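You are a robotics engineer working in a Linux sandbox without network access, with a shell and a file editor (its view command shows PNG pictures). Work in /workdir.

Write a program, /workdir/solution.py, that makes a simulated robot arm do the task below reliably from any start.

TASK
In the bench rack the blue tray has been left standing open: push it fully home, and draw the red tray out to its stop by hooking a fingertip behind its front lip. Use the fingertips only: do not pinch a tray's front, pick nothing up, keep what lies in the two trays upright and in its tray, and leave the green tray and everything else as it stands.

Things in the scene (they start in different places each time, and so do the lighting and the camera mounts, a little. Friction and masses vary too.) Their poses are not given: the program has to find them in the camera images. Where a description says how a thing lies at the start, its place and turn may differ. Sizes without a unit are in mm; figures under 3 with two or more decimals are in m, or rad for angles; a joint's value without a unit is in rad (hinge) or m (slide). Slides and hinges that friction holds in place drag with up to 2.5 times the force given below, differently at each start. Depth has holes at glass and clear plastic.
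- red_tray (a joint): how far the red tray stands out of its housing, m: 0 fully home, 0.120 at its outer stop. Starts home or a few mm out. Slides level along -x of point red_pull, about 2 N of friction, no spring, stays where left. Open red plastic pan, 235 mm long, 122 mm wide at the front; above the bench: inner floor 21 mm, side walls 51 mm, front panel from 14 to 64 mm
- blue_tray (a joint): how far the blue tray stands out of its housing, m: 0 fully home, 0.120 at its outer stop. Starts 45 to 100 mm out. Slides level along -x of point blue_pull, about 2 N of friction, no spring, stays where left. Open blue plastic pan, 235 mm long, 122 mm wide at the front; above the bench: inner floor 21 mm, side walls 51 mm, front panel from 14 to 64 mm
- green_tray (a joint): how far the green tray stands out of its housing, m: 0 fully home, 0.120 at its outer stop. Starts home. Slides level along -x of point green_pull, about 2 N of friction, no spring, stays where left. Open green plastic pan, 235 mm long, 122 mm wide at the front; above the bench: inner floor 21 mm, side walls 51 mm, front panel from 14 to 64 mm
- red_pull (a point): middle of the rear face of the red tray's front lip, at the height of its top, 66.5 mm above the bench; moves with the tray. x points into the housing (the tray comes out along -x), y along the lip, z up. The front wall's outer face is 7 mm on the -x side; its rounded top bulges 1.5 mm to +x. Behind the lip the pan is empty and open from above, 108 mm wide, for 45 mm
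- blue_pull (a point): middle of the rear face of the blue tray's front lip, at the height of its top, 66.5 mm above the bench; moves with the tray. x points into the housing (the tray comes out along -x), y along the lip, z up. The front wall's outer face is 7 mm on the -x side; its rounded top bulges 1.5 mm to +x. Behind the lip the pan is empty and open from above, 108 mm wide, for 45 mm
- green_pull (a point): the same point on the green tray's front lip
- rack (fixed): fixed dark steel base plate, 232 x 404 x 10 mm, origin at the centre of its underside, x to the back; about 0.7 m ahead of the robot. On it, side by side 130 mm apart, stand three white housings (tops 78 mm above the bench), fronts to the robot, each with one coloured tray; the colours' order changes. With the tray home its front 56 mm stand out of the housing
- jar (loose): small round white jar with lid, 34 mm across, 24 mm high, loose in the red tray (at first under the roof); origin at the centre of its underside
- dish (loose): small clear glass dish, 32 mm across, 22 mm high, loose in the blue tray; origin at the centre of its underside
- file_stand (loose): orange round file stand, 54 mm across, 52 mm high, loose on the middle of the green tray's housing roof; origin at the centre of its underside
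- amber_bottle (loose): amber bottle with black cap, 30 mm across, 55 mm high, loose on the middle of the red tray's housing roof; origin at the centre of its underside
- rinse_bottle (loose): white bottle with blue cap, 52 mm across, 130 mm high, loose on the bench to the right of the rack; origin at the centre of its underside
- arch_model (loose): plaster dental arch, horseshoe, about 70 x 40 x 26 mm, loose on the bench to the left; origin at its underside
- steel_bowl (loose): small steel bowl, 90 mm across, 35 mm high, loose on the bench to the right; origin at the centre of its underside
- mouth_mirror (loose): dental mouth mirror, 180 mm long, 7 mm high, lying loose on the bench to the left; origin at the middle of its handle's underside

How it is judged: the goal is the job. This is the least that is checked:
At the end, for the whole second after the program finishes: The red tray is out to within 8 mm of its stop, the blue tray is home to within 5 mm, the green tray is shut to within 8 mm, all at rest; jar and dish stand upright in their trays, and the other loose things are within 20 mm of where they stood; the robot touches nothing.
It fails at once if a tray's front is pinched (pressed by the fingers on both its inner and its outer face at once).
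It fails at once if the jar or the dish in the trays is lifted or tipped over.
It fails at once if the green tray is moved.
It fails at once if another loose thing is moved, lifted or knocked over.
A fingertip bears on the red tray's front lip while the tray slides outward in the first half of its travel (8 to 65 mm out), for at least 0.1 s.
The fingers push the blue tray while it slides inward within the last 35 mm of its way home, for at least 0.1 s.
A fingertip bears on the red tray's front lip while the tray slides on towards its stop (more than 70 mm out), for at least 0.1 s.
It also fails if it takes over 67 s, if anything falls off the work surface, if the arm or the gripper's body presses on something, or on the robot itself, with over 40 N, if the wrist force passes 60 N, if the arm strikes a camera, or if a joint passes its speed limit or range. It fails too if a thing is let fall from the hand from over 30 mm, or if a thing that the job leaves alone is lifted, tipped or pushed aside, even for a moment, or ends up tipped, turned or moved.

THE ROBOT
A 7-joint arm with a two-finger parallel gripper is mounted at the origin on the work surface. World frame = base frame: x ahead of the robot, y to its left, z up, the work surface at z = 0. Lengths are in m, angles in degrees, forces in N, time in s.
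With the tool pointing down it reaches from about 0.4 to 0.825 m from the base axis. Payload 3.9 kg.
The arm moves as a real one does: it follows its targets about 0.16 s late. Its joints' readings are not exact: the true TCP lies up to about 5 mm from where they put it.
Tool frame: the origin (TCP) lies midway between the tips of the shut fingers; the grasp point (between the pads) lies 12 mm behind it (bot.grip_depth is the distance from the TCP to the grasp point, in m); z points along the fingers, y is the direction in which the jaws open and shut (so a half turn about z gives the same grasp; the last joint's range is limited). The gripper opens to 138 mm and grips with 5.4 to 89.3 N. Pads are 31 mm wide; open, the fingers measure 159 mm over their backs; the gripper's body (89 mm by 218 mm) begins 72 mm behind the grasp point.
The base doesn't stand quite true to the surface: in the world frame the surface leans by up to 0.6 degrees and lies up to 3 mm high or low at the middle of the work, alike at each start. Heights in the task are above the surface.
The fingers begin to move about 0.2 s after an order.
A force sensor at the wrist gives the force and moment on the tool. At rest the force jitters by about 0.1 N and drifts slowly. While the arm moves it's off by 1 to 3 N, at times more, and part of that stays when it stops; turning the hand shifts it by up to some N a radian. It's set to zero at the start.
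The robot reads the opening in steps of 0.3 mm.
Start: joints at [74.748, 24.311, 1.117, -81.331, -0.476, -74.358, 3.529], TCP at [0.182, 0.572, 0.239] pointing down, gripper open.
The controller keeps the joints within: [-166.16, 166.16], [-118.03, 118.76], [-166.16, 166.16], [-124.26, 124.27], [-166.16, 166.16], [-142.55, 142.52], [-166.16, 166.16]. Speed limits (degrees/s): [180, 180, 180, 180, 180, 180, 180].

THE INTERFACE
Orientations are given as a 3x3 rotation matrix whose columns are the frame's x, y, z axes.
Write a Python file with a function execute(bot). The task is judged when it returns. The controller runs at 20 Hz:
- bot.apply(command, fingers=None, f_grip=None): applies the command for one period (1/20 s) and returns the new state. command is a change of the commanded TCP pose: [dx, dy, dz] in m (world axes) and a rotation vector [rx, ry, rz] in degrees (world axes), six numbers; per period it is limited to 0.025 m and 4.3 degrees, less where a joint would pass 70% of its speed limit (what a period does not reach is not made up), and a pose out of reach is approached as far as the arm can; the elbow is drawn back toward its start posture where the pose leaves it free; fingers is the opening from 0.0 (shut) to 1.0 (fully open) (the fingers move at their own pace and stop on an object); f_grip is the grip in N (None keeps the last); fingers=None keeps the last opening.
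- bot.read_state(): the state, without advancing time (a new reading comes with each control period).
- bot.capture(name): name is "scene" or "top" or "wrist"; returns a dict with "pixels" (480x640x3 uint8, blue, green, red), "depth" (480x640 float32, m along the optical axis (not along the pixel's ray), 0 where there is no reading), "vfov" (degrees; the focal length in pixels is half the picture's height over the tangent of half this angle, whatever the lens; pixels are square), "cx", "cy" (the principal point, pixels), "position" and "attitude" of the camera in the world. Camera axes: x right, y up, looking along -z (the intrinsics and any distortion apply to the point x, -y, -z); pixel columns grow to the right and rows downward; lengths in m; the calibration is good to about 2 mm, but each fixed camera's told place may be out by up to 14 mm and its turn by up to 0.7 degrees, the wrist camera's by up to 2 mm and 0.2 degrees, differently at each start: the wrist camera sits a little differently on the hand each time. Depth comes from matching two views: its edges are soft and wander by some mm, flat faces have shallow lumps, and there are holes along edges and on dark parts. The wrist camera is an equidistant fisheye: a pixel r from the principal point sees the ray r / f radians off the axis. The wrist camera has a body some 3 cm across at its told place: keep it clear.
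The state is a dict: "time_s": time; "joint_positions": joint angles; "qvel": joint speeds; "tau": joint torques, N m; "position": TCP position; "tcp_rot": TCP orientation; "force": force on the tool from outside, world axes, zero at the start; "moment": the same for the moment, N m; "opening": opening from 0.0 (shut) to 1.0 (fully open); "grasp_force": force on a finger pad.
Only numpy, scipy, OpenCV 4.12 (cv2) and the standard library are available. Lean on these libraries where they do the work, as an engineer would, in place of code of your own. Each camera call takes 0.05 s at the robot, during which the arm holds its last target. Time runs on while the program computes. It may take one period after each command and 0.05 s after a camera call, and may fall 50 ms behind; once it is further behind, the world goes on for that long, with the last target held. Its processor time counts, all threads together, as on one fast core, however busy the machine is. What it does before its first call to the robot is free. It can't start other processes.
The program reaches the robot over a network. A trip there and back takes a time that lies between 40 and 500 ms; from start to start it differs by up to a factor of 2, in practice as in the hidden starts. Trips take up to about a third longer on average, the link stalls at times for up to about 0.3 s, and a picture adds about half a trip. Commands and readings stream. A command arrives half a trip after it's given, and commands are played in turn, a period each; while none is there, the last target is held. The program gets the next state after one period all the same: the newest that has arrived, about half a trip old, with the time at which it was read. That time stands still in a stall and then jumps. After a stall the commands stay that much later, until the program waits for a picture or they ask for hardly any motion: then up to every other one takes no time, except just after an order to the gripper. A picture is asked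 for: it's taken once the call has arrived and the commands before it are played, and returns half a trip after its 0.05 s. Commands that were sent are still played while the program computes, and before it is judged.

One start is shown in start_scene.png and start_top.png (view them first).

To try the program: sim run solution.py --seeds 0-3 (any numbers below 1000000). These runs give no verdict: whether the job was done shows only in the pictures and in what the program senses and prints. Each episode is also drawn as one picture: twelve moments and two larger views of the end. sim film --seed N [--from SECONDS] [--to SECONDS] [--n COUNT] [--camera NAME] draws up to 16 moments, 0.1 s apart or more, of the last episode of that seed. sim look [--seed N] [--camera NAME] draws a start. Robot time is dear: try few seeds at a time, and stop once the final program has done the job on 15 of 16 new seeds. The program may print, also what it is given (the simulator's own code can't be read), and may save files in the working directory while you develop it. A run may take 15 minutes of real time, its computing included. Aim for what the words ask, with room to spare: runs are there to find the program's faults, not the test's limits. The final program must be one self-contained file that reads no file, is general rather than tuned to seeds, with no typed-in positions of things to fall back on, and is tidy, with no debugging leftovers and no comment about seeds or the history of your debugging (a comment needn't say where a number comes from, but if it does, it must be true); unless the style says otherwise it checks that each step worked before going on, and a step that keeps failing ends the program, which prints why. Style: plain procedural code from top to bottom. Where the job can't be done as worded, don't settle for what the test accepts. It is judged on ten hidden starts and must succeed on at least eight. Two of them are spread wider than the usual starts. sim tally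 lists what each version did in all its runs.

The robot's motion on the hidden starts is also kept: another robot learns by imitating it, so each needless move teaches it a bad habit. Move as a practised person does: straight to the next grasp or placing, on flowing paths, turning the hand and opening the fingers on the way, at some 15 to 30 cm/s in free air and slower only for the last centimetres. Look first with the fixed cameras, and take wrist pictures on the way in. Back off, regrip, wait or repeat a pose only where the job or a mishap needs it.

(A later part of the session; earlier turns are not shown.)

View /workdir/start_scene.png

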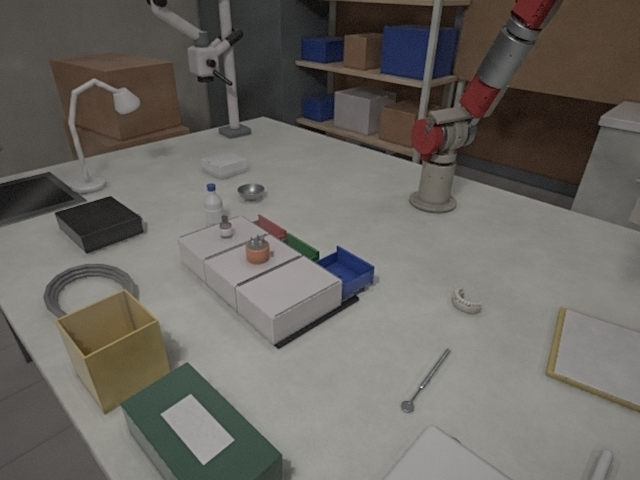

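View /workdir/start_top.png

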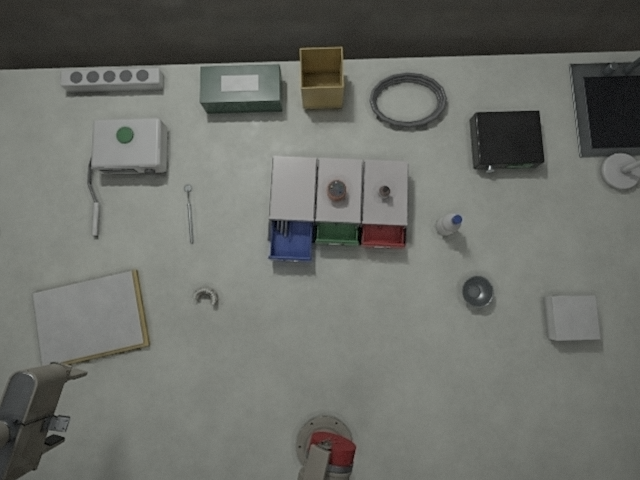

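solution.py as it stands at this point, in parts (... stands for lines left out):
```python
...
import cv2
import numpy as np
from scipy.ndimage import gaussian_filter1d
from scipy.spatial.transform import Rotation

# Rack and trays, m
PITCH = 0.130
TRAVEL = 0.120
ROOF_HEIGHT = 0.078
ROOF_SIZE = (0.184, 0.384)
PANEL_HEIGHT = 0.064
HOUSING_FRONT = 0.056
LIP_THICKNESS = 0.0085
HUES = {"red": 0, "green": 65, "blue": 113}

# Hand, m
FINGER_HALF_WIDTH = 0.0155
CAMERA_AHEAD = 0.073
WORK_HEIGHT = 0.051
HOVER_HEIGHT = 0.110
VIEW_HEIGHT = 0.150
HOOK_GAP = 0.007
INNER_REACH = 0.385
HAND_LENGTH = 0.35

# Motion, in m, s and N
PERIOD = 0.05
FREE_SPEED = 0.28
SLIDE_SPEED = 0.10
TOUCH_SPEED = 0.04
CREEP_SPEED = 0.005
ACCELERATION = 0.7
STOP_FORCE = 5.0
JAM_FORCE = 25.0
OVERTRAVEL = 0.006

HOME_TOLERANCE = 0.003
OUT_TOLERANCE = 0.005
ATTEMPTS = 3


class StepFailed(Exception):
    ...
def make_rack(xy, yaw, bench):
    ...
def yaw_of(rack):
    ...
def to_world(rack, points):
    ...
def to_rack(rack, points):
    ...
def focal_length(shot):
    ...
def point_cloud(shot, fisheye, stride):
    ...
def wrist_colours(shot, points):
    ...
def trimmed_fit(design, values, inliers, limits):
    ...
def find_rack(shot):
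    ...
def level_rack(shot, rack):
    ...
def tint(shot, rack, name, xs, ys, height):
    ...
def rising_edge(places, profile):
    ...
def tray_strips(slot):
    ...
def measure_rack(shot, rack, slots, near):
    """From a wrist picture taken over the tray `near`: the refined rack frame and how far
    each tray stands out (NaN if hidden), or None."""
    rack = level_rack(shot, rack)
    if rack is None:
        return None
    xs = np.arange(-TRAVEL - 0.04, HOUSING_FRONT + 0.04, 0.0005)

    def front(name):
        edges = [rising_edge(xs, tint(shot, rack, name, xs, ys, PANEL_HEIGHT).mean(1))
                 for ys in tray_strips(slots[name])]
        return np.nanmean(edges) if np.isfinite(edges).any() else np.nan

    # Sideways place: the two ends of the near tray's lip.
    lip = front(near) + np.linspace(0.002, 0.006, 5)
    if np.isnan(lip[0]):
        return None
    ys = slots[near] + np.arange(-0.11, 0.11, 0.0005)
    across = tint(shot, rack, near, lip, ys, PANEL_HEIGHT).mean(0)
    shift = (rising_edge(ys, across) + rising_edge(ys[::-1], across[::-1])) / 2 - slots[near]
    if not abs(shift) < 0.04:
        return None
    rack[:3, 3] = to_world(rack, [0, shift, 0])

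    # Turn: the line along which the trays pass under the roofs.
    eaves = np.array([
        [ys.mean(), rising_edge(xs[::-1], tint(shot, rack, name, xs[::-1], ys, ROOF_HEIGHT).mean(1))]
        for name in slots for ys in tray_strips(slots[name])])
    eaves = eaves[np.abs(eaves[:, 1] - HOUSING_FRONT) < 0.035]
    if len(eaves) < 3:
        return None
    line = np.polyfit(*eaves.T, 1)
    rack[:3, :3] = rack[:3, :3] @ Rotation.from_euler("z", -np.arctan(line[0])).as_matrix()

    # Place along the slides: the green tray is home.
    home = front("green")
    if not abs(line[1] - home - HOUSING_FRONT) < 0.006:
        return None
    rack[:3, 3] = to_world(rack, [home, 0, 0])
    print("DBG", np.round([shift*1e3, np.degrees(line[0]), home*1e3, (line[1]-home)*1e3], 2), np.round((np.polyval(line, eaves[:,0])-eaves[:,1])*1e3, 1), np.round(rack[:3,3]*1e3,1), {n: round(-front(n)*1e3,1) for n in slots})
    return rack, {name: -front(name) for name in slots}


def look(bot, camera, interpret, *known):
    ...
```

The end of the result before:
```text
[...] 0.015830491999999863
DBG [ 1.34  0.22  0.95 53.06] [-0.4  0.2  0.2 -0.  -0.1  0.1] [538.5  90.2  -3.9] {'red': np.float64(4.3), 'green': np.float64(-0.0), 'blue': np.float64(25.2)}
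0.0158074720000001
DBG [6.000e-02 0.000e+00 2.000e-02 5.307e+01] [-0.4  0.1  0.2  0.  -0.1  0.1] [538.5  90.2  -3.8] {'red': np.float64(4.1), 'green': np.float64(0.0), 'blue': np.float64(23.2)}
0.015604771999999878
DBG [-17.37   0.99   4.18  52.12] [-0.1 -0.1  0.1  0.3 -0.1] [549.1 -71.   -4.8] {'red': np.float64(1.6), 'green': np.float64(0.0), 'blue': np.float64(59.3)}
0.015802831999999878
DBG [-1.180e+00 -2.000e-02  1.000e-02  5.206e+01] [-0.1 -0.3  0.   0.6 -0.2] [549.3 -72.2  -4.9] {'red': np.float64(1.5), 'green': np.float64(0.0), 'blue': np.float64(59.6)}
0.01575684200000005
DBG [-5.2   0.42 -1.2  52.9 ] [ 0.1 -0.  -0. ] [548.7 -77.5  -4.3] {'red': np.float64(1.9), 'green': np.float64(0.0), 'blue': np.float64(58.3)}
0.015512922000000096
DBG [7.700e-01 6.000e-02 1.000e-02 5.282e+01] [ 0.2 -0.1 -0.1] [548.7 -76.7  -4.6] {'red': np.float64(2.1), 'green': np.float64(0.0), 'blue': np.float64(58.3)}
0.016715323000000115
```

```bash
cd /workdir; python3 - <<'E'
s=open('solution.py').read()
s=s.replace("HOUSING_FRONT = 0.056","HOUSING_FRONT = 0.053").replace("HOOK_GAP = 0.007","HOOK_GAP = 0.006")
s=s.replace('''    # Place along the slides: the green tray is home.
    home = front("green")
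    if not abs(line[1] - home - HOUSING_FRONT) < 0.006:
        return None
''','''    # Place along the slides: the green tray is home; where it is not seen, go by the roofs.
    home = front("green")
    if not abs(line[1] - HOUSING_FRONT - home) < 0.002:
        home = line[1] - HOUSING_FRONT
''').replace("round(-front(n)*1e3,1)","float(round(-front(n)*1e3,1))")
s+='''

# ---------------------------------------------------------------- motion

def hand_rotation(rack, position):
    """Fingers down, their edges to the trays; close to the base the wrist leans outward so
    that the elbow stays within its range."""
    radius = np.hypot(*position[:2])
    lean = max(INNER_REACH - radius, 0.0) / HAND_LENGTH
    tangent = np.array([-position[1], position[0], 0.0]) / radius
    return Rotation.from_rotvec(lean * tangent) * Rotation.from_matrix(rack[:3, :3] * [1, -1, -1])


def command(bot, target, position, rotation):
    """Send one period's step from the commanded pose `target`, and update that."""
    turn = (rotation * target["rotation"].inv()).as_rotvec(degrees=True)
    state = bot.apply(np.r_[position - target["position"], turn], fingers=0.0, f_grip=30.0)
    target.update(position=position, rotation=rotation)
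    return state


def plan_path(start, legs):
    """Positions, one a period, along legs (end point, speed, rounding of the corner there)."""
    points, speeds = [start], [0.0]
    for i, (corner, speed, rounding) in enumerate(legs):
        entry = leave = corner
        following, next_speed, _ = legs[min(i + 1, len(legs) - 1)]
        before, after = points[-1] - corner, following - corner
        if min(np.linalg.norm(before), np.linalg.norm(after)) > 1e-4:
            entry = corner + before * min(rounding / np.linalg.norm(before), 1.0)
            leave = corner + after * min(rounding / np.linalg.norm(after), 0.6)
        for a, b, c, limit in ((points[-1], (points[-1] + entry) / 2, entry, speed),
                               (entry, corner, leave, max(speed, next_speed))):
            count = int((np.linalg.norm(b - a) + np.linalg.norm(c - b)) / 0.0002)
            for t in np.linspace(0, 1, count + 1)[1:]:
                points.append((1 - t) ** 2 * a + 2 * t * (1 - t) * b + t ** 2 * c)
                speeds.append(limit)
    if len(points) < 3:
        return np.array([legs[-1][0]])

    points, speeds = np.array(points), np.array(speeds[:-1] + [0.0])
    steps = np.linalg.norm(np.diff(points, axis=0), axis=1)
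    headings = np.diff(points, axis=0) / steps[:, None]
    curvature = np.linalg.norm(np.diff(headings, axis=0), axis=1) / steps[1:]
    speeds[1:-1] = np.minimum(speeds[1:-1], np.sqrt(ACCELERATION / np.maximum(curvature, 1e-6)))
    gain = 2 * ACCELERATION * np.r_[0.0, np.cumsum(steps)]
    rising = np.minimum.accumulate(speeds ** 2 - gain) + gain
    falling = np.minimum.accumulate((speeds ** 2 + gain)[::-1])[::-1] - gain
    speeds = np.sqrt(np.maximum(np.minimum(rising, falling), 0.0))
    times = np.r_[0.0, np.cumsum(2 * steps / (speeds[1:] + speeds[:-1]))]
    ticks = np.linspace(0, times[-1], int(np.ceil(times[-1] / PERIOD)) + 1)[1:]
    return np.column_stack([np.interp(ticks, times, axis) for axis in points.T])


def move(bot, target, rack, legs):
    """Follow legs given in the rack frame, turning the hand on the way.

    If the hand is blocked, it backs out along the path and False is returned.
    """
    start = target["position"]
    path = plan_path(start, [(to_world(rack, point), *rest) for point, *rest in legs])
    travelled = np.cumsum(np.linalg.norm(np.diff([start, *path], axis=0), axis=1)) + 1e-9
    turn = (target["rotation"] * hand_rotation(rack, start).inv()).as_rotvec()
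    rest_force = bot.read_state()["force"]
    poses = []
    for position, share in zip(path, travelled / travelled[-1]):
        rotation = Rotation.from_rotvec(turn * (1 - share)) * hand_rotation(rack, position)
        poses.append((position, rotation))
        state = command(bot, target, position, rotation)
        if np.linalg.norm(state["force"] - rest_force) > JAM_FORCE:
            blocked = np.argmin(np.linalg.norm(path[:len(poses)] - state["position"], axis=1))
            for pose in reversed(poses[max(blocked - 4, 0):]):
                command(bot, target, *pose)
            return False
    return True


def creep_to_stop(bot, target, direction):
    """Creep on until the force rises at the tray's stop, by no more than OVERTRAVEL."""
    sliding_force = bot.read_state()["force"]
    for _ in range(round(OVERTRAVEL / (CREEP_SPEED * PERIOD))):
        position = target["position"] + direction * CREEP_SPEED * PERIOD
        state = command(bot, target, position, target["rotation"])
        if (sliding_force - state["force"]) @ direction > STOP_FORCE:
            break


def read_pose(bot):
    state = bot.read_state()
    return {"position": state["position"], "rotation": Rotation.from_matrix(state["tcp_rot"])}


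# ---------------------------------------------------------------- the job

def hook_x(out):
    """Where the fingers go down behind the lip of a tray that stands `out`."""
    return -out + LIP_THICKNESS + HOOK_GAP + FINGER_HALF_WIDTH


def view_point(slot):
    """Where the wrist camera looks straight down on the home line, over the given tray."""
    return [-CAMERA_AHEAD, slot, VIEW_HEIGHT]


def approach(bot, target, rack, slot):
    """Swing round the base to the view point."""
    start, end = target["position"], to_world(rack, view_point(slot))
    via = (start + end) / 2
    via[:2] *= (np.hypot(*start[:2]) + np.hypot(*end[:2])) / 2 / np.hypot(*via[:2])
    if not move(bot, target, rack, [(to_rack(rack, via), FREE_SPEED, 0.4),
                                    (view_point(slot), FREE_SPEED, 0.0)]):
        raise StepFailed("the hand was blocked on its way to the rack")


def push_home(bot, target, rack, slot, out):
    """Come down in front of the tray and push it to its inner stop."""
    touch = -out - FINGER_HALF_WIDTH
    if move(bot, target, rack, [
            ([touch - 0.018, slot, PANEL_HEIGHT + 0.025], FREE_SPEED, 0.02),
            ([touch - 0.018, slot, WORK_HEIGHT], SLIDE_SPEED, 0.012),
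            ([min(touch + 0.002, -FINGER_HALF_WIDTH - 0.003), slot, WORK_HEIGHT], TOUCH_SPEED, 0.0),
            ([-FINGER_HALF_WIDTH - 0.002, slot, WORK_HEIGHT], SLIDE_SPEED, 0.0)]):
        creep_to_stop(bot, target, rack[:3, 0])


def draw_out(bot, target, rack, slot, out):
    """Come down behind the tray's lip and draw it to its outer stop."""
    touch = hook_x(out) - HOOK_GAP
    stop = hook_x(TRAVEL) - HOOK_GAP
    if move(bot, target, rack, [
            ([hook_x(out), slot, ROOF_HEIGHT + 0.015], SLIDE_SPEED, 0.005),
            ([hook_x(out), slot, WORK_HEIGHT], 1.5 * TOUCH_SPEED, 0.004),
            ([max(touch - 0.002, stop + 0.003), slot, WORK_HEIGHT], TOUCH_SPEED, 0.0),
            ([stop + 0.002, slot, WORK_HEIGHT], SLIDE_SPEED, 0.0)]):
        creep_to_stop(bot, target, -rack[:3, 0])


def lift_off(bot, target, rack, relief, goal=None):
    """Ease off the tray's front by `relief` along the slide, rise, and go on to the goal."""
    x, y, z = to_rack(rack, target["position"])
    legs = [([x + relief, y, z + 0.002], SLIDE_SPEED, 0.006),
            ([x + relief, y, HOVER_HEIGHT], FREE_SPEED, 0.03)]
    if goal is not None:
        legs.append((goal, FREE_SPEED, 0.0))
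    if not move(bot, target, rack, legs):
        raise StepFailed("the hand was blocked as it left a tray")


def do_job(bot):
    rack, slots = look(bot, "top", find_rack)
    target = read_pose(bot)
    approach(bot, target, rack, slots["blue"])
    rack, out = look(bot, "wrist", measure_rack, rack, slots, "blue")
    target = read_pose(bot)

    red_out = np.nan_to_num(out["red"])
    for _ in range(ATTEMPTS):
        push_home(bot, target, rack, slots["blue"], out["blue"])
        lift_off(bot, target, rack, -0.012, [hook_x(red_out), slots["red"], HOVER_HEIGHT])
        rack, out = look(bot, "wrist", measure_rack, rack, slots, "red")
        if out["blue"] < HOME_TOLERANCE:
            break
        raise StepFailed("blue")

    for _ in range(ATTEMPTS):
        draw_out(bot, target, rack, slots["red"], out["red"])
        lift_off(bot, target, rack, 0.010)
        rack, out = look(bot, "wrist", measure_rack, rack, slots, "red")
        if out["red"] > TRAVEL - OUT_TOLERANCE:
            break
        raise StepFailed("red")


def execute(bot):
    try:
        do_job(bot)
    except StepFailed as reason:
        print(f"Stopped: {reason}.")
'''
open('solution.py','w').write(s)
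E
cat > wrap.txt <<'E'


import pickle
_execute=execute
class _B:
    def __init__(s,b): s.b=b; s.log=[]; s.shots=[]; s.sum=np.zeros(3)
    def read_state(s): return s.b.read_state()
    def capture(s,n):
        c=s.b.capture(n); s.shots.append((n,c,s.b.read_state(),len(s.log))); return c
    def apply(s,c,**k):
        st=s.b.apply(c,**k); s.sum=s.sum+c[:3]; s.log.append((s.sum,st)); return st
_m=measure_rack; _racks=[]
def measure_rack(*a):
    r=_m(*a); _racks.append(r); return r
_c=command; _cmd=[]
def command(b,t,p,r):
    _cmd.append(p); return _c(b,t,p,r)
def execute(bot):
    b=_B(bot)
    try: _execute(b)
    finally:
        k=int(b.shots[0][1]['pixels'].sum()%100000); print('log',k)
        pickle.dump(dict(log=b.log,shots=b.shots,racks=_racks,cmd=_cmd),open('d/r_%d.pkl'%k,'wb'))
E
cat > lg.py <<'E'
import pickle,sys
from solution import *
np.set_printoptions(suppress=True,linewidth=200,precision=1,floatmode='fixed')
o=pickle.load(open(f'd/r_{sys.argv[1]}.pkl','rb')); r=o['racks'][0][0]; at={s[3]:s for s in o['shots']}
for i,((sm,s),p) in enumerate(zip(o['log'],o['cmd'])):
    if i in at: print('SHOT',at[i][2]['time_s'])
    if i>o['shots'][1][3]-6 and i%int(sys.argv[2])==0: print('%.2f'%s['time_s'],to_rack(r,p)*1e3,to_rack(r,s['position'])*1e3,s['force']@r[:3,:3],(sm+[.182,.572,.239]-p)*1e3)
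E
cat solution.py wrap.txt > dev.py; sim run dev.py --seeds 0-0
```

```text
seed 0: ran (12.87 s)
  peaks (forces smoothed over 0.04 s; joint_speed as a share of its limit): {'wrist_N': 10.29, 'joint_speed': 0.17}
  printed:
    DBG [ -9.33  -0.6  -14.71  53.35] [-0.1 -0.3  0.3 -0.4  0.5] [537.4  88.2  -3.9] {'red': 4.0, 'green': 0.0, 'blue': 61.0}
    DBG [1.420e+00 3.000e-02 7.900e-01 5.321e+01] [-0.5  0.2  0.4 -0.1 -0.2  0.3] [538.4  89.5  -3.7] {'red': 4.1, 'green': -0.0, 'blue': -0.7}
    DBG [-9.200e-01  5.000e-02 -2.700e-01  5.201e+01] [ 0.1 -0.1  0. ] [538.   88.6  -4.5] {'red': 119.8, 'green': 0.0, 'blue': -0.6}
    log 23479
seed 0 drawn, picture: /workdir/pics/film_9_0.png
1 run
```

```bash
cd /workdir; python3 lg.py 23479 1
```

View /workdir/pics/film_9_0.png

```text
SHOT 0.15
2.10 [-65.8 149.9 159.4] [-101.7  197.2  180.6] [ 3.4 -2.1  0.3] [ 5.2 -2.6  6.7]
2.15 [-62.0 145.4 158.5] [-92.7 186.9 178.6] [ 3.2 -2.0 -0.7] [ 5.2 -2.6  6.7]
2.20 [-59.2 142.2 157.8] [-84.2 177.0 176.7] [ 2.9 -3.0 -0.2] [ 5.2 -2.6  6.7]
2.23 [-57.5 140.3 157.5] [-78.7 170.6 175.5] [ 3.7 -2.3 -0.1] [ 5.2 -2.6  6.7]
2.31 [-57.0 139.7 157.3] [-67.0 156.4 173.1] [ 3.9 -2.1  0.5] [ 5.2 -2.6  6.7]
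SHOT 2.525
2.58 [-52.1 135.9 166.4] [-50.4 134.4 166.3] [ 5.2 -5.0 -0.0] [ 0.6  2.0 -3.0]
2.62 [-53.4 135.7 164.1] [-50.5 134.8 165.7] [ 4.4 -4.0 -0.4] [ 0.6  2.0 -3.0]
2.68 [-55.4 135.4 160.3] [-51.4 136.5 164.8] [ 4.0 -3.2 -0.5] [ 0.6  2.0 -3.0]
2.73 [-58.3 135.0 155.0] [-52.0 137.6 164.4] [ 3.9 -3.2 -1.0] [ 0.6  2.0 -3.0]
2.78 [-62.1 134.5 148.2] [-52.6 139.2 164.0] [ 4.2 -3.0 -0.1] [ 0.6  2.0 -3.0]
2.83 [-66.6 133.9 139.9] [-52.9 140.5 162.7] [ 4.9 -2.5  0.7] [ 0.6  2.0 -3.0]
2.86 [-72.0 133.1 130.1] [-53.6 140.9 161.5] [ 4.5 -2.9  1.1] [ 0.6  2.0 -3.0]
2.92 [-78.2 132.3 118.8] [-57.0 141.0 156.6] [ 4.6 -3.0  0.3] [ 0.6  2.0 -3.0]
2.98 [-84.4 131.4 107.4] [-60.4 141.0 150.6] [ 4.4 -3.1  0.7] [ 0.6  2.0 -3.0]
3.02 [-89.4 130.7  96.9] [-63.3 140.4 145.4] [ 4.0 -3.1  1.1] [ 0.6  2.0 -3.0]
3.07 [-92.4 130.3  87.1] [-66.1 139.2 139.3] [ 4.2 -2.6  0.9] [ 0.6  2.0 -3.0]
3.12 [-94.0 130.1  78.7] [-70.7 137.1 129.1] [ 4.4 -2.9  0.2] [ 0.6  2.0 -3.0]
3.16 [-94.5 130.0  71.9] [-73.9 135.8 122.4] [ 3.7 -3.2 -0.4] [ 0.6  2.0 -3.0]
3.23 [-94.5 130.0  66.7] [-81.7 133.4 107.0] [ 4.3 -3.8 -0.6] [ 0.6  2.0 -3.0]
3.27 [-94.5 130.0  61.7] [-86.2 132.6  98.5] [ 3.9 -3.3 -0.1] [ 0.6  2.0 -3.0]
3.33 [-93.5 130.0  57.0] [-92.4 131.9  87.4] [ 2.9 -4.2 -1.4] [ 0.6  2.0 -3.0]
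3.38 [-91.3 130.0  53.8] [-95.2 132.7  79.1] [ 2.8 -2.5 -1.6] [ 0.6  2.0 -3.0]
3.43 [-87.8 130.0  51.8] [-96.1 132.7  72.2] [ 3.4 -2.9 -0.3] [ 0.6  2.0 -3.0]
3.48 [-83.9 130.0  51.0] [-96.6 132.6  66.1] [ 3.1 -2.7 -0.6] [ 0.6  2.0 -3.0]
3.53 [-81.6 130.0  51.0] [-96.2 132.8  60.7] [ 3.5 -2.6 -1.4] [ 0.6  2.0 -3.0]
3.58 [-79.6 130.0  51.0] [-95.1 132.9  56.9] [ 3.1 -3.1 -1.0] [ 0.6  2.0 -3.0]
3.62 [-77.6 130.0  51.0] [-92.8 132.8  53.2] [ 3.4 -3.0 -0.9] [ 0.6  2.0 -3.0]
3.68 [-75.6 130.0  51.0] [-89.5 132.1  49.3] [ 3.8 -2.9 -0.5] [ 0.6  2.0 -3.0]
3.73 [-73.5 130.0  51.0] [-88.3 130.9  47.3] [ 3.1 -3.3 -0.8] [ 0.6  2.0 -3.0]
3.77 [-69.9 130.0  51.0] [-87.6 129.6  46.2] [ 3.6 -3.5 -0.9] [ 0.6  2.0 -3.0]
3.83 [-65.0 130.0  51.0] [-84.6 128.9  45.9] [ 3.3 -4.1 -0.1] [ 0.6  2.0 -3.0]
3.88 [-60.0 130.0  51.0] [-81.3 129.7  46.2] [ 4.1 -2.9 -0.2] [ 0.6  2.0 -3.0]
3.92 [-55.1 130.0  51.0] [-77.4 130.9  46.6] [ 3.5 -2.9 -0.4] [ 0.6  2.0 -3.0]
3.98 [-50.1 130.0  51.0] [-74.1 131.9  46.9] [ 3.8 -3.2 -0.3] [ 0.6  2.0 -3.0]
4.03 [-45.1 130.0  51.0] [-73.7 131.5  46.9] [-2.5 -2.0  4.8] [ 0.6  2.0 -3.0]
4.08 [-40.2 130.0  51.0] [-72.0 131.6  46.8] [-3.7 -3.4  4.9] [ 0.6  2.0 -3.0]
4.12 [-35.2 130.0  51.0] [-66.9 131.6  46.8] [-1.1 -3.7  2.5] [ 0.6  2.0 -3.0]
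4.17 [-30.2 130.0  51.0] [-61.6 131.6  46.8] [-0.9 -3.3  2.5] [ 0.6  2.0 -3.0]
4.23 [-25.3 130.0  51.0] [-55.8 131.6  46.7] [-1.5 -3.7  2.8] [ 0.6  2.0 -3.0]
4.28 [-21.0 130.0  51.0] [-50.4 131.7  46.7] [-1.0 -3.0  1.8] [ 0.6  2.0 -3.0]
4.33 [-18.4 130.0  51.0] [-46.0 131.7  46.8] [-1.8 -3.1  1.6] [ 0.6  2.0 -3.0]
4.38 [-17.5 130.0  51.0] [-40.6 131.7  46.8] [-1.9 -2.6  1.3] [ 0.6  2.0 -3.0]
4.43 [-17.2 130.0  51.0] [-34.3 131.7  46.7] [-1.4 -2.7  0.6] [ 0.6  2.0 -3.0]
4.47 [-17.0 130.0  51.0] [-30.0 131.8  46.7] [-0.5 -2.2 -0.0] [ 0.6  2.0 -3.0]
4.52 [-16.7 130.0  51.0] [-26.1 131.8  46.7] [-0.2 -2.5 -0.6] [ 0.6  2.0 -3.0]
4.55 [-16.5 130.0  51.0] [-23.6 131.8  46.7] [ 0.4 -1.8 -1.2] [ 0.6  2.0 -3.0]
4.63 [-16.2 130.0  51.0] [-20.0 131.8  46.7] [-0.2 -2.0 -1.7] [ 0.6  2.0 -3.0]
4.67 [-16.0 130.0  51.0] [-19.2 131.8  46.7] [-0.6 -2.3 -2.1] [ 0.6  2.0 -3.0]
4.72 [-15.7 130.0  51.0] [-18.6 131.8  46.8] [-0.5 -2.1 -2.4] [ 0.6  2.0 -3.0]
4.78 [-15.5 130.0  51.0] [-18.2 131.8  46.8] [-0.7 -2.4 -2.9] [ 0.6  2.0 -3.0]
4.83 [-15.2 130.0  51.0] [-17.7 131.8  46.7] [-0.8 -2.3 -3.4] [ 0.6  2.0 -3.0]
4.88 [-15.0 130.0  51.0] [-17.3 131.8  46.7] [-0.7 -2.3 -3.4] [ 0.6  2.0 -3.0]
4.92 [-14.7 130.0  51.0] [-17.0 131.8  46.8] [-0.7 -2.2 -3.6] [ 0.6  2.0 -3.0]
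4.98 [-14.5 130.0  51.0] [-16.6 131.8  46.7] [-0.6 -2.1 -3.8] [ 0.6  2.0 -3.0]
5.03 [-14.2 130.0  51.0] [-16.2 131.8  46.7] [-0.7 -2.2 -3.9] [ 0.6  2.0 -3.0]
5.08 [-14.0 130.0  51.0] [-15.9 131.8  46.7] [-0.7 -2.2 -3.8] [ 0.6  2.0 -3.0]
5.12 [-13.7 130.0  51.0] [-15.7 131.8  46.7] [-0.9 -2.2 -3.8] [ 0.6  2.0 -3.0]
5.18 [-13.5 130.0  51.0] [-15.2 131.8  46.7] [-0.7 -2.3 -3.8] [ 0.6  2.0 -3.0]
5.21 [-13.2 130.0  51.0] [-15.1 131.8  46.7] [-0.8 -2.3 -3.7] [ 0.6  2.0 -3.0]
5.28 [-13.0 130.0  51.0] [-14.6 131.8  46.7] [-0.8 -2.3 -3.5] [ 0.6  2.0 -3.0]
5.33 [-12.7 130.0  51.0] [-14.4 131.8  46.7] [-0.7 -2.1 -3.7] [ 0.6  2.0 -3.0]
5.37 [-12.5 130.0  51.0] [-14.1 131.8  46.7] [-0.6 -2.0 -3.3] [ 0.6  2.0 -3.0]
5.42 [-12.2 130.0  51.0] [-13.8 131.8  46.7] [-0.8 -2.0 -3.4] [ 0.6  2.0 -3.0]
5.47 [-12.0 130.0  51.0] [-13.5 131.8  46.7] [-0.8 -2.0 -3.2] [ 0.6  2.0 -3.0]
5.53 [-11.7 130.0  51.0] [-13.2 131.8  46.7] [-0.7 -2.1 -3.2] [ 0.6  2.0 -3.0]
5.57 [-11.5 130.0  51.0] [-13.0 131.8  46.7] [-0.7 -2.1 -3.1] [ 0.6  2.0 -3.0]
5.63 [-12.3 130.0  51.1] [-12.7 131.8  46.7] [-0.8 -1.8 -3.1] [ 0.6  2.0 -3.0]
5.68 [-14.7 130.0  51.5] [-12.5 131.8  46.7] [-1.2 -1.8 -2.4] [ 0.6  2.0 -3.0]
5.72 [-18.6 130.0  52.2] [-12.6 131.8  46.7] [-1.3 -1.8 -2.6] [ 0.6  2.0 -3.0]
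5.78 [-21.6 130.0  53.8] [-12.6 131.8  46.7] [-1.9 -1.9 -1.2] [ 0.6  2.0 -3.0]
5.83 [-23.2 130.0  56.4] [-12.6 131.8  46.7] [-2.3 -2.3 -0.4] [ 0.6  2.0 -3.0]
5.88 [-23.5 130.0  60.6] [-12.5 131.8  46.7] [-2.0 -3.2 -0.4] [ 0.6  2.0 -3.0]
5.92 [-23.5 130.0  66.4] [-12.6 131.8  46.9] [-0.3 -2.8 -4.6] [ 0.6  2.0 -3.0]
5.98 [-23.5 130.0  73.8] [-12.6 131.7  48.6] [ 2.7 -2.9 -1.8] [ 0.6  2.0 -3.0]
6.03 [-23.5 129.9  82.8] [-12.7 131.8  51.5] [ 4.2 -3.1 -0.1] [ 0.6  2.0 -3.0]
6.08 [-23.1 128.9  90.9] [-13.3 132.0  54.0] [ 4.1 -2.8 -0.5] [ 0.6  2.0 -3.0]
6.12 [-22.2 126.6  97.2] [-14.7 132.2  56.8] [ 3.9 -2.6 -1.2] [ 0.6  2.0 -3.0]
6.18 [-21.0 123.3 102.1] [-17.7 131.9  63.1] [ 3.8 -2.8 -0.2] [ 0.6  2.0 -3.0]
6.22 [-19.3 118.9 105.8] [-19.5 131.2  67.8] [ 3.5 -3.5 -0.5] [ 0.6  2.0 -3.0]
6.28 [-17.1 113.3 108.4] [-22.6 129.5  75.0] [ 2.9 -3.4 -0.8] [ 0.6  2.0 -3.0]
6.33 [-14.3 106.0 109.8] [-25.4 128.0  82.0] [ 2.4 -3.2  0.3] [ 0.6  2.0 -3.0]
6.35 [-10.9  97.0 110.0] [-25.7 127.6  84.3] [ 1.1 -3.5  0.9] [ 0.6  2.0 -3.0]
6.42 [ -6.9  86.5 110.0] [-23.0 125.7  93.7] [ 2.7 -2.3 -0.0] [ 0.6  2.0 -3.0]
6.47 [ -2.3  74.5 110.0] [-19.8 122.9  98.4] [ 3.0 -2.1  0.8] [ 0.6  2.0 -3.0]
6.53 [  2.5  61.8 110.0] [-16.6 117.4 102.4] [ 3.5 -2.3  0.7] [ 0.6  2.0 -3.0]
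6.58 [  7.3  49.2 110.0] [-14.9 111.5 104.1] [ 2.7 -2.5 -0.1] [ 0.6  2.0 -3.0]
6.62 [ 11.7  37.6 110.0] [-12.6 104.8 105.4] [ 2.9 -2.0  0.0] [ 0.6  2.0 -3.0]
6.66 [ 15.5  27.7 110.0] [ -9.4  97.4 106.5] [ 4.1 -2.0 -0.2] [ 0.6  2.0 -3.0]
6.73 [ 18.7  19.2 110.0] [ -1.7  82.6 108.2] [ 3.5 -2.8  0.2] [ 0.6  2.0 -3.0]
6.78 [ 21.4  12.3 110.0] [  3.0  73.6 108.8] [ 3.6 -3.0 -0.3] [ 0.6  2.0 -3.0]
6.82 [ 23.4   6.9 110.0] [  7.6  64.2 109.3] [ 4.2 -3.2  0.1] [ 0.6  2.0 -3.0]
6.88 [ 24.9   3.1 110.0] [ 13.6  51.2 109.3] [ 4.4 -3.1  0.7] [ 0.6  2.0 -3.0]
6.93 [ 25.7   0.8 110.0] [ 18.6  38.5 109.3] [ 3.7 -3.0  0.4] [ 0.6  2.0 -3.0]
6.97 [ 26.0  -0.0 110.0] [ 21.8  29.6 109.3] [ 3.8 -3.1  0.2] [ 0.6  2.0 -3.0]
SHOT 7.2
7.26 [ 26.1   0.1 109.1] [ 26.3   2.9 108.2] [ 3.5 -2.4 -0.1] [ 0.6  2.0 -3.0]
7.29 [ 26.2   0.3 106.5] [ 26.1   3.2 108.0] [ 4.0 -3.1 -0.3] [ 0.6  2.0 -3.0]
7.35 [ 26.4   0.6 102.2] [ 25.6   3.7 107.6] [ 4.1 -3.0 -0.3] [ 0.6  2.0 -3.0]
7.41 [26.7  1.0 97.3] [ 25.4   4.5 107.5] [ 3.7 -3.0  0.0] [ 0.6  2.0 -3.0]
7.46 [26.9  1.2 92.3] [ 25.4   5.4 107.2] [ 3.9 -2.9 -0.3] [ 0.6  2.0 -3.0]
7.50 [26.9  1.3 88.3] [ 25.3   6.3 106.7] [ 3.2 -1.4  0.1] [ 0.6  2.0 -3.0]
7.54 [26.9  1.3 85.3] [ 26.0   5.9 105.9] [ 3.7 -2.2  1.0] [ 0.6  2.0 -3.0]
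7.60 [26.9  1.3 82.3] [ 27.0   4.8 102.5] [ 4.2 -3.0  0.1] [ 0.6  2.0 -3.0]
7.66 [26.9  1.3 79.3] [27.2  4.3 97.6] [ 3.7 -3.3 -0.1] [ 0.6  2.0 -3.0]
7.70 [26.9  1.3 76.3] [27.1  4.1 93.9] [ 3.7 -2.8 -0.5] [ 0.6  2.0 -3.0]
7.74 [26.9  1.3 73.3] [27.0  4.1 90.2] [ 3.7 -2.7 -0.4] [ 0.6  2.0 -3.0]
7.81 [26.9  1.3 70.3] [27.0  4.0 84.9] [ 4.0 -2.6 -0.5] [ 0.6  2.0 -3.0]
7.85 [26.9  1.3 67.3] [27.0  3.7 81.9] [ 4.1 -2.9 -0.1] [ 0.6  2.0 -3.0]
7.90 [26.8  1.3 64.3] [27.1  3.4 78.5] [ 3.8 -2.6  0.1] [ 0.6  2.0 -3.0]
7.95 [26.8  1.3 61.3] [27.1  3.2 75.2] [ 3.6 -2.9 -0.1] [ 0.6  2.0 -3.0]
8.01 [26.8  1.3 58.4] [27.1  3.1 71.4] [ 3.6 -3.3 -0.2] [ 0.6  2.0 -3.0]
8.06 [26.8  1.3 55.4] [27.1  3.0 68.3] [ 3.9 -2.7 -0.4] [ 0.6  2.0 -3.0]
8.11 [26.2  1.3 52.7] [27.1  3.0 65.2] [ 3.9 -3.0  0.0] [ 0.6  2.0 -3.0]
8.15 [24.4  1.3 51.4] [27.1  3.0 62.6] [ 3.5 -3.2 -0.2] [ 0.6  2.0 -3.0]
8.21 [22.0  1.3 51.2] [27.1  3.0 59.1] [ 3.2 -2.9  0.2] [ 0.6  2.0 -3.0]
8.23 [20.0  1.3 51.2] [27.1  3.0 57.6] [ 3.7 -3.0  0.3] [ 0.6  2.0 -3.0]
8.29 [17.9  1.3 51.2] [27.0  3.0 54.1] [ 4.1 -3.0 -0.4] [ 0.6  2.0 -3.0]
8.36 [14.3  1.3 51.2] [26.9  3.2 50.8] [ 4.3 -3.6 -0.6] [ 0.6  2.0 -3.0]
8.40 [ 9.4  1.3 51.2] [25.8  3.2 49.6] [ 4.3 -2.7 -0.2] [ 0.6  2.0 -3.0]
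8.44 [ 4.4  1.3 51.2] [24.2  2.6 48.5] [ 3.3 -3.2  0.5] [ 0.6  2.0 -3.0]
8.51 [-0.6  1.3 51.2] [22.0  1.8 46.2] [ 6.3 -2.1  0.9] [ 0.6  2.0 -3.0]
8.55 [-5.5  1.4 51.2] [21.4  1.7 45.6] [ 8.6 -1.9  2.3] [ 0.6  2.0 -3.0]
8.60 [-10.5   1.4  51.3] [18.2  1.2 45.1] [ 8.2 -1.3  1.2] [ 0.6  2.0 -3.0]
8.66 [-15.5   1.4  51.3] [12.6  0.9 45.0] [ 7.3 -2.2  0.6] [ 0.6  2.0 -3.0]
8.70 [-20.5   1.4  51.3] [ 8.2  1.1 45.1] [ 7.5 -3.2  0.1] [ 0.6  2.0 -3.0]
8.74 [-25.5   1.4  51.3] [ 3.5  1.1 45.2] [ 7.3 -3.3 -0.8] [ 0.6  2.0 -3.0]
8.79 [-30.5   1.4  51.3] [-1.7  1.0 45.3] [ 7.1 -2.7 -2.5] [ 0.6  2.0 -3.0]
8.85 [-35.5   1.4  51.3] [-7.4  1.0 45.6] [ 6.5 -2.4 -3.6] [ 0.6  2.0 -3.0]
8.90 [-40.4   1.4  51.3] [-12.2   0.9  46.0] [ 7.4 -3.8 -3.4] [ 0.6  2.0 -3.0]
8.96 [-45.4   1.4  51.3] [-18.2   1.1  46.6] [ 6.7 -4.6 -2.8] [ 0.6  2.0 -3.0]
9.00 [-50.4   1.4  51.3] [-22.4   1.2  46.9] [ 6.8 -4.7 -2.3] [ 0.6  2.0 -3.0]
9.05 [-55.4   1.4  51.3] [-27.3   1.4  47.3] [ 6.6 -5.1 -2.5] [ 0.6  2.0 -3.0]
9.11 [-60.4   1.4  51.4] [-33.1   1.7  47.6] [ 6.6 -4.8 -2.6] [ 0.6  2.0 -3.0]
9.15 [-65.4   1.4  51.4] [-37.2   1.8  47.8] [ 7.3 -4.4 -2.3] [ 0.6  2.0 -3.0]
9.19 [-70.3   1.4  51.4] [-41.2   1.9  48.0] [ 7.2 -5.1 -2.4] [ 0.6  2.0 -3.0]
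9.24 [-75.3   1.4  51.4] [-46.1   1.9  48.1] [ 7.0 -4.4 -2.7] [ 0.6  2.0 -3.0]
9.31 [-80.3   1.4  51.4] [-52.7   1.9  48.2] [ 7.0 -4.9 -2.7] [ 0.6  2.0 -3.0]
9.35 [-85.3   1.4  51.4] [-56.9   2.1  48.2] [ 7.5 -4.8 -2.4] [ 0.6  2.0 -3.0]
9.39 [-89.6   1.4  51.4] [-61.1   2.1  48.3] [ 6.5 -5.2 -2.0] [ 0.6  2.0 -3.0]
9.45 [-92.2   1.4  51.4] [-67.1   2.2  48.3] [ 6.9 -5.4 -1.6] [ 0.6  2.0 -3.0]
9.45 [-93.1   1.4  51.4] [-67.1   2.2  48.3] [ 6.9 -5.4 -1.6] [ 0.6  2.0 -3.0]
9.55 [-93.4   1.4  51.4] [-77.1   2.4  48.3] [ 7.0 -5.7 -1.7] [ 0.6  2.0 -3.0]
9.60 [-93.6   1.4  51.4] [-81.9   2.5  48.4] [ 7.2 -6.1 -0.3] [ 0.6  2.0 -3.0]
9.66 [-93.9   1.4  51.4] [-86.8   2.8  48.4] [ 6.2 -6.1 -0.4] [ 0.6  2.0 -3.0]
9.71 [-94.1   1.4  51.4] [-89.7   3.1  48.4] [ 5.7 -5.6 -0.6] [ 0.6  2.0 -3.0]
9.76 [-94.4   1.4  51.4] [-91.3   3.3  48.4] [ 6.2 -5.6 -0.1] [ 0.6  2.0 -3.0]
9.79 [-94.6   1.4  51.4] [-91.9   3.3  48.4] [ 6.1 -5.4  0.0] [ 0.6  2.0 -3.0]
9.86 [-94.9   1.4  51.4] [-92.7   3.3  48.3] [ 6.2 -5.5  0.5] [ 0.6  2.0 -3.0]
9.91 [-95.1   1.4  51.4] [-93.1   3.3  48.3] [ 6.3 -5.5  0.9] [ 0.6  2.0 -3.0]
9.93 [-95.4   1.4  51.4] [-93.2   3.3  48.3] [ 6.3 -5.4  0.9] [ 0.6  2.0 -3.0]
10.01 [-95.6   1.4  51.4] [-93.3   3.3  48.3] [ 7.4 -5.6  0.9] [ 0.6  2.0 -3.0]
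10.04 [-95.9   1.4  51.4] [-93.3   3.3  48.3] [ 7.6 -5.5  1.0] [ 0.6  2.0 -3.0]
10.10 [-96.1   1.4  51.4] [-93.3   3.3  48.3] [ 8.3 -5.6  0.9] [ 0.6  2.0 -3.0]
10.15 [-96.4   1.4  51.4] [-93.4   3.3  48.3] [ 9.0 -5.5  0.6] [ 0.6  2.0 -3.0]
10.19 [-96.6   1.4  51.4] [-93.4   3.2  48.4] [ 9.4 -5.3  0.6] [ 0.6  2.0 -3.0]
10.25 [-96.9   1.4  51.4] [-93.4   3.2  48.4] [ 9.5 -5.5  0.3] [ 0.6  2.0 -3.0]
10.31 [-97.1   1.4  51.4] [-93.4   3.2  48.4] [10.1 -5.5 -0.3] [ 0.6  2.0 -3.0]
10.34 [-97.4   1.4  51.4] [-93.5   3.2  48.5] [10.3 -5.4 -0.4] [ 0.6  2.0 -3.0]
10.40 [-97.6   1.4  51.4] [-93.4   3.2  48.5] [10.6 -5.2 -0.7] [ 0.6  2.0 -3.0]
10.43 [-97.9   1.4  51.4] [-93.5   3.2  48.5] [10.9 -5.2 -0.9] [ 0.6  2.0 -3.0]
10.51 [-98.1   1.4  51.4] [-93.5   3.2  48.6] [11.4 -5.0 -1.3] [ 0.6  2.0 -3.0]
10.56 [-98.4   1.4  51.4] [-93.5   3.2  48.6] [11.6 -4.9 -1.5] [ 0.6  2.0 -3.0]
10.60 [-98.6   1.4  51.4] [-93.5   3.2  48.6] [12.1 -4.9 -1.7] [ 0.6  2.0 -3.0]
10.64 [-97.8   1.4  51.6] [-93.5   3.1  48.6] [12.3 -5.3 -2.2] [ 0.6  2.0 -3.0]
10.68 [-95.3   1.4  52.1] [-93.6   3.0  48.7] [12.3 -4.6 -2.1] [ 0.6  2.0 -3.0]
10.76 [-91.7   1.4  53.3] [-93.6   3.0  48.7] [12.9 -4.9 -2.7] [ 0.6  2.0 -3.0]
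10.80 [-89.5   1.4  55.5] [-93.6   3.0  48.7] [13.0 -4.7 -3.2] [ 0.6  2.0 -3.0]
10.85 [-88.6   1.4  59.0] [-93.6   3.0  48.7] [13.0 -4.6 -3.1] [ 0.6  2.0 -3.0]
10.91 [-88.6   1.4  64.2] [-93.6   3.0  48.7] [13.2 -4.4 -3.1] [ 0.6  2.0 -3.0]
10.93 [-88.6   1.4  71.2] [-93.6   3.0  48.7] [12.7 -4.2 -3.4] [ 0.6  2.0 -3.0]
11.01 [-88.6   1.4  79.8] [-93.6   3.1  49.4] [11.0 -3.9 -7.4] [ 0.6  2.0 -3.0]
11.05 [-88.5   1.3  89.1] [-93.5   3.1  50.6] [ 9.5 -3.0 -4.7] [ 0.6  2.0 -3.0]
11.09 [-88.5   1.3  96.8] [-93.6   3.1  52.1] [ 9.2 -3.6 -6.1] [ 0.6  2.0 -3.0]
11.15 [-88.5   1.3 102.7] [-93.8   3.4  56.3] [ 8.3 -3.6 -6.2] [ 0.6  2.0 -3.0]
11.20 [-88.5   1.3 107.0] [-94.2   4.1  62.0] [ 7.5 -3.1 -3.8] [ 0.6  2.0 -3.0]
11.25 [-88.5   1.3 109.6] [-96.3   5.2  69.2] [ 3.4 -2.1 -0.2] [ 0.6  2.0 -3.0]
11.31 [-88.5   1.3 110.4] [-99.1   5.5  77.8] [ 3.2 -3.7 -0.0] [ 0.6  2.0 -3.0]
```

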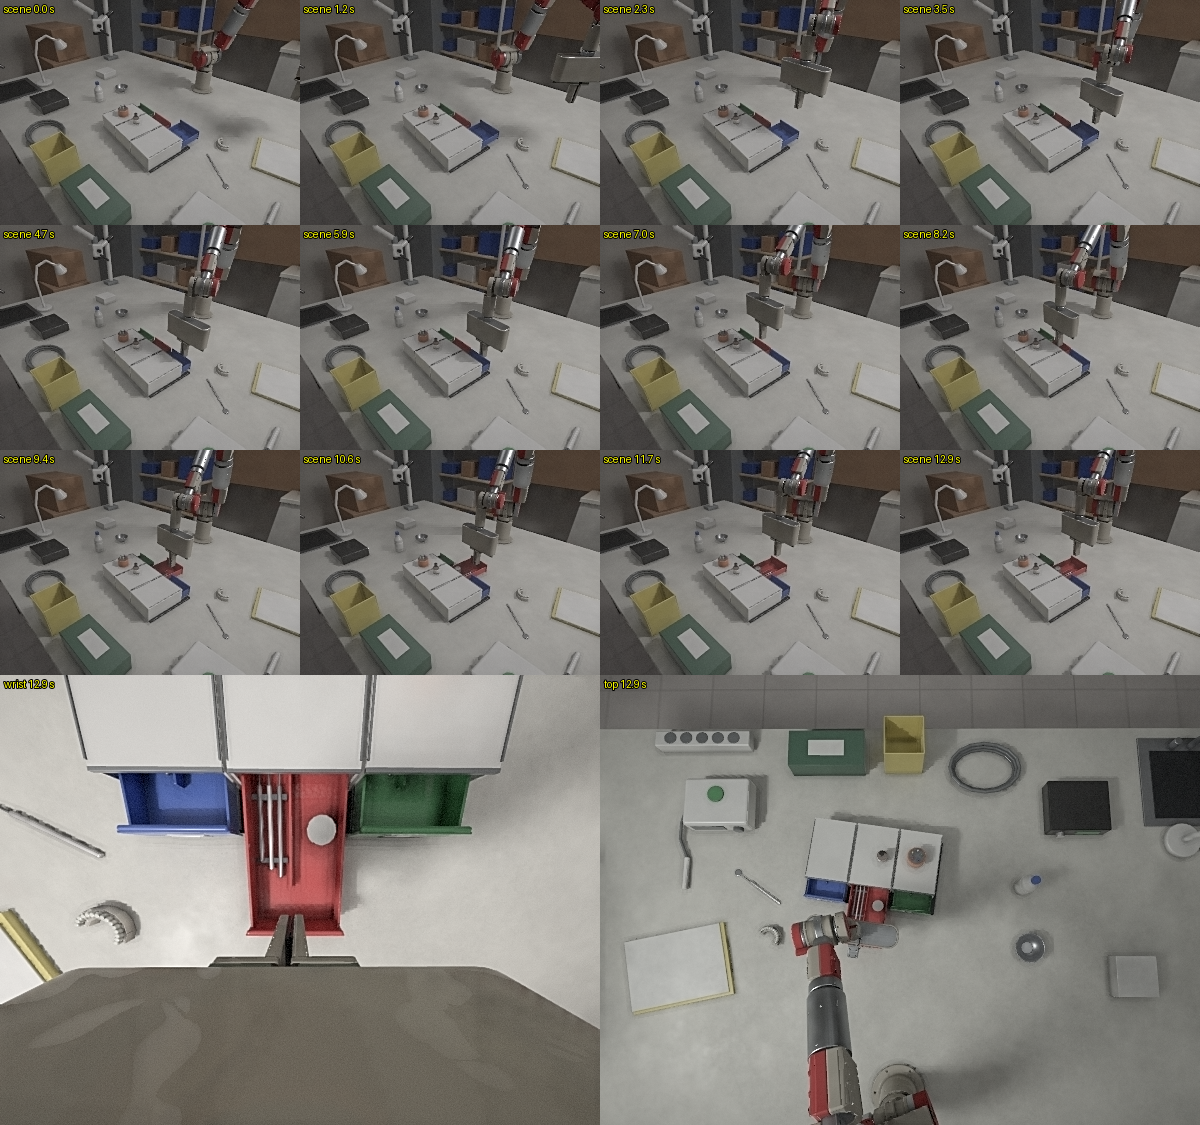

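```bash
cd /workdir; python3 - <<'E'
s=open('solution.py').read()
s=s.replace("CREEP_SPEED = 0.005","CREEP_SPEED = 0.015").replace("STOP_FORCE = 5.0","STOP_FORCE = 4.0").replace("OVERTRAVEL = 0.006","CREEP_LEAD = 0.003\nOVERTRAVEL = 0.008").replace("WORK_HEIGHT = 0.051","WORK_HEIGHT = 0.052")
s=s.replace("# Hand, m\n","# Hand, m\nSTART_TCP = (0.182, 0.572, 0.239)\n").replace("HOOK_GAP = 0.006","HOOK_GAP = 0.006\nRELIEF = 0.007")
a=s.index("def creep_to_stop"); b=s.index("# ---------------------------------------------------------------- the job")
s=s[:a]+'''def creep_to_stop(bot, target, direction):
    """From CREEP_LEAD short of a tray's stop, creep on until the force rises, at most to
    OVERTRAVEL beyond it, which the arm's give takes up."""
    sliding_force = bot.read_state()["force"]
    start, step = target["position"], CREEP_SPEED * PERIOD
    for distance in np.arange(step, CREEP_LEAD + OVERTRAVEL, step):
        state = command(bot, target, start + direction * distance, target["rotation"])
        arrived = (state["position"] - start) @ direction > -CREEP_LEAD
        if arrived and (sliding_force - state["force"]) @ direction > STOP_FORCE:
            break


def start_target(bot):
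    """The pose commanded at the start, from which the arm at rest sags by some mm."""
    x_axis = bot.read_state()["tcp_rot"][:, 0]
    rotation = Rotation.from_euler("xz", [np.pi, np.arctan2(x_axis[1], x_axis[0])])
    return {"position": np.array(START_TCP), "rotation": rotation}


'''+s[b:]
s=s[:s.index("def push_home")]+'''def push_home(bot, target, rack, slot, out):
    """Come down in front of the tray and push it to its inner stop.

    Returns the x at which the fingers are clear of the tray again.
    """
    touch = -out - FINGER_HALF_WIDTH
    end = -FINGER_HALF_WIDTH - CREEP_LEAD
    free = move(bot, target, rack, [
        ([touch - 0.018, slot, PANEL_HEIGHT + 0.025], FREE_SPEED, 0.02),
        ([touch - 0.018, slot, WORK_HEIGHT], SLIDE_SPEED, 0.012),
        ([min(touch + 0.004, end - 0.001), slot, WORK_HEIGHT], TOUCH_SPEED, 0.0),
        ([end, slot, WORK_HEIGHT], SLIDE_SPEED, 0.0)])
    clear = to_rack(rack, target["position"])[0] - RELIEF
    if free:
        creep_to_stop(bot, target, rack[:3, 0])
    return clear


def draw_out(bot, target, rack, slot, out):
    """Come down behind the tray's lip and draw it to its outer stop.

    Returns the x at which the fingers are clear of the lip again.
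    """
    touch = hook_x(out) - HOOK_GAP
    end = hook_x(TRAVEL) - HOOK_GAP + CREEP_LEAD
    free = move(bot, target, rack, [
        ([hook_x(out), slot, ROOF_HEIGHT + 0.015], SLIDE_SPEED, 0.005),
        ([hook_x(out), slot, WORK_HEIGHT], INSERT_SPEED, 0.004),
        ([max(touch - 0.004, end + 0.001), slot, WORK_HEIGHT], TOUCH_SPEED, 0.0),
        ([end, slot, WORK_HEIGHT], SLIDE_SPEED, 0.0)])
    clear = to_rack(rack, target["position"])[0] + RELIEF
    if free:
        creep_to_stop(bot, target, -rack[:3, 0])
    return clear


def lift_off(bot, target, rack, clear, goal=None):
    """Ease off the tray's front to x = clear, rise, and go on to the goal if there is one."""
    _, y, z = to_rack(rack, target["position"])
    legs = [([clear, y, z], INSERT_SPEED, 0.004), ([clear, y, HOVER_HEIGHT], FREE_SPEED, 0.03)]
    if goal is not None:
        legs.append((goal, FREE_SPEED, 0.0))
    if not move(bot, target, rack, legs):
        raise StepFailed("the hand was blocked as it left a tray")


def do_job(bot):
    target = start_target(bot)
    rack, slots = look(bot, "top", find_rack)

    for _ in range(ATTEMPTS):
        approach(bot, target, rack, slots["blue"])
        rack, out = look(bot, "wrist", measure_rack, rack, slots, "blue")
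        clear = push_home(bot, target, rack, slots["blue"], out["blue"])
        over_red = [hook_x(np.nan_to_num(out["red"])), slots["red"], HOVER_HEIGHT]
        lift_off(bot, target, rack, clear, over_red)
        rack, out = look(bot, "wrist", measure_rack, rack, slots, "red")
        if out["blue"] < HOME_TOLERANCE:
            break
    else:
        raise StepFailed(f"the blue tray will not go home ({out['blue'] * 1000:.0f} mm out)")

    for _ in range(ATTEMPTS):
        clear = draw_out(bot, target, rack, slots["red"], out["red"])
        lift_off(bot, target, rack, clear)
        rack, out = look(bot, "wrist", measure_rack, rack, slots, "red")
        if out["red"] > TRAVEL - OUT_TOLERANCE:
            break
    else:
        raise StepFailed(f"the red tray will not reach its stop ({out['red'] * 1000:.0f} mm out)")

    print("Done:", ", ".join(f"{name} {value * 1000:.1f} mm out" for name, value in out.items()))


def execute(bot):
    try:
        do_job(bot)
    except StepFailed as reason:
        print(f"Stopped: {reason}.")
'''
s=s.replace("TOUCH_SPEED = 0.04","INSERT_SPEED = 0.07\nTOUCH_SPEED = 0.04")
dbg=[l for l in s.splitlines(True) if '"DBG"' in l][0]
s=s.replace(dbg,'')
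open('solution.py','w').write(s)
open('mk.py','w').write(f'''s=open('solution.py').read()
k="    return rack, {{name: -front(name)"
open('dev.py','w').write(s.replace(k,{dbg!r}+k)+"np.set_printoptions(suppress=True)\\n"+open('wrap.txt').read())
''')
E
python3 mk.py; sim run dev.py --seeds 1-4
```

```text
seed 1: ran (13.99 s)
  peaks (forces smoothed over 0.04 s; joint_speed as a share of its limit): {'wrist_N': 17.87, 'joint_speed': 0.18}
  printed:
    DBG [-17.44   1.     1.54  52.44] [-0.2  0.1  0.1 -0.1] [549.5 -71.   -4.9] {'red': 1.4, 'green': 0.1, 'blue': 59.4}
    DBG [-1.22  0.14 -0.96 53.08] [-0.3  0.2  0.   0.1] [548.7 -72.3  -4.5] {'red': 1.4, 'green': 0.0, 'blue': -0.1}
    DBG [-0.62 -0.08 -0.65 52.39] [-0.  0.  0.] [548.1 -73.   -4.8] {'red': 118.9, 'green': 0.0, 'blue': 0.5}
    Done: red 118.9 mm out, green 0.0 mm out, blue 0.5 mm out
    log 67901
seed 2: ran (13.84 s)
  peaks (forces smoothed over 0.04 s; joint_speed as a share of its limit): {'wrist_N': 22.58, 'joint_speed': 0.19}
  printed:
    DBG [ -6.65   0.5  -15.31  52.72] [-0.1 -0.1  0.1 -0.1  0.2] [512.6 -92.5  -5.2] {'red': 5.3, 'green': -0.0, 'blue': 66.1}
    DBG [ 0.61  0.04 -0.72 53.04] [-0.2  0.3 -0.1  0.2 -0.2] [512.  -91.8  -5.5] {'red': 5.4, 'green': -0.0, 'blue': -0.5}
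    DBG [-1.16 -0.04 -0.2  51.92] [-0.3  0.1 -0.4  0.5  0.5 -0.3] [511.6 -92.9  -5.5] {'red': 119.8, 'green': -0.0, 'blue': 0.5}
    Done: red 119.8 mm out, green -0.0 mm out, blue 0.5 mm out
    log 85520
seed 3: ran (12.95 s)
  peaks (forces smoothed over 0.04 s; joint_speed as a share of its limit): {'wrist_N': 17.59, 'joint_speed': 0.19}
  printed:
    DBG [ 6.57  0.53 -1.78 52.7 ] [ 0.2 -0.2  0.1  0.1 -0.1 -0.2] [503.3  70.   -3.4] {'red': 5.3, 'green': 0.0, 'blue': 83.0}
    DBG [ 0.31 -0.04  0.94 52.88] [ 0.1 -0.1  0.  -0.1  0. ] [504.3  70.3  -3. ] {'red': 5.1, 'green': -0.0, 'blue': -0.0}
    DBG [-0.95  0.12 -0.69 53.01] [-0.1  0.1 -0.1 -0. ] [503.6  69.3  -3.6] {'red': 119.0, 'green': -0.0, 'blue': -0.2}
    Done: red 119.0 mm out, green -0.0 mm out, blue -0.2 mm out
    log 49939
seed 4: ran (13.36 s)
  peaks (forces smoothed over 0.04 s; joint_speed as a share of its limit): {'wrist_N': 15.78, 'joint_speed': 0.17}
  printed:
    DBG [-1.83  0.7   4.16 52.96] [-0.1 -0.3  0.4  0.2 -0.1] [591.1 128.1  -5.7] {'red': 6.9, 'green': 0.0, 'blue': 54.8}
    DBG [-0.36  0.18 -1.02 52.88] [-0.1 -0.   0.3  0.  -0.2] [590.  127.8  -5.5] {'red': 7.4, 'green': -0.0, 'blue': -0.4}
    DBG [-0.8   0.19 -0.45 52.2 ] [-0.5  0.2 -0.1  0.5] [589.4 127.1  -6.1] {'red': 119.8, 'green': -0.0, 'blue': -0.4}
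    Done: red 119.8 mm out, green -0.0 mm out, blue -0.4 mm out
    log 54053
seed 1 drawn, picture: /workdir/pics/film_13_1.png
seed 2 drawn, picture: /workdir/pics/film_13_2.png
seed 3 drawn, picture: /workdir/pics/film_13_3.png
seed 4 drawn, picture: /workdir/pics/film_13_4.png
4 run
```

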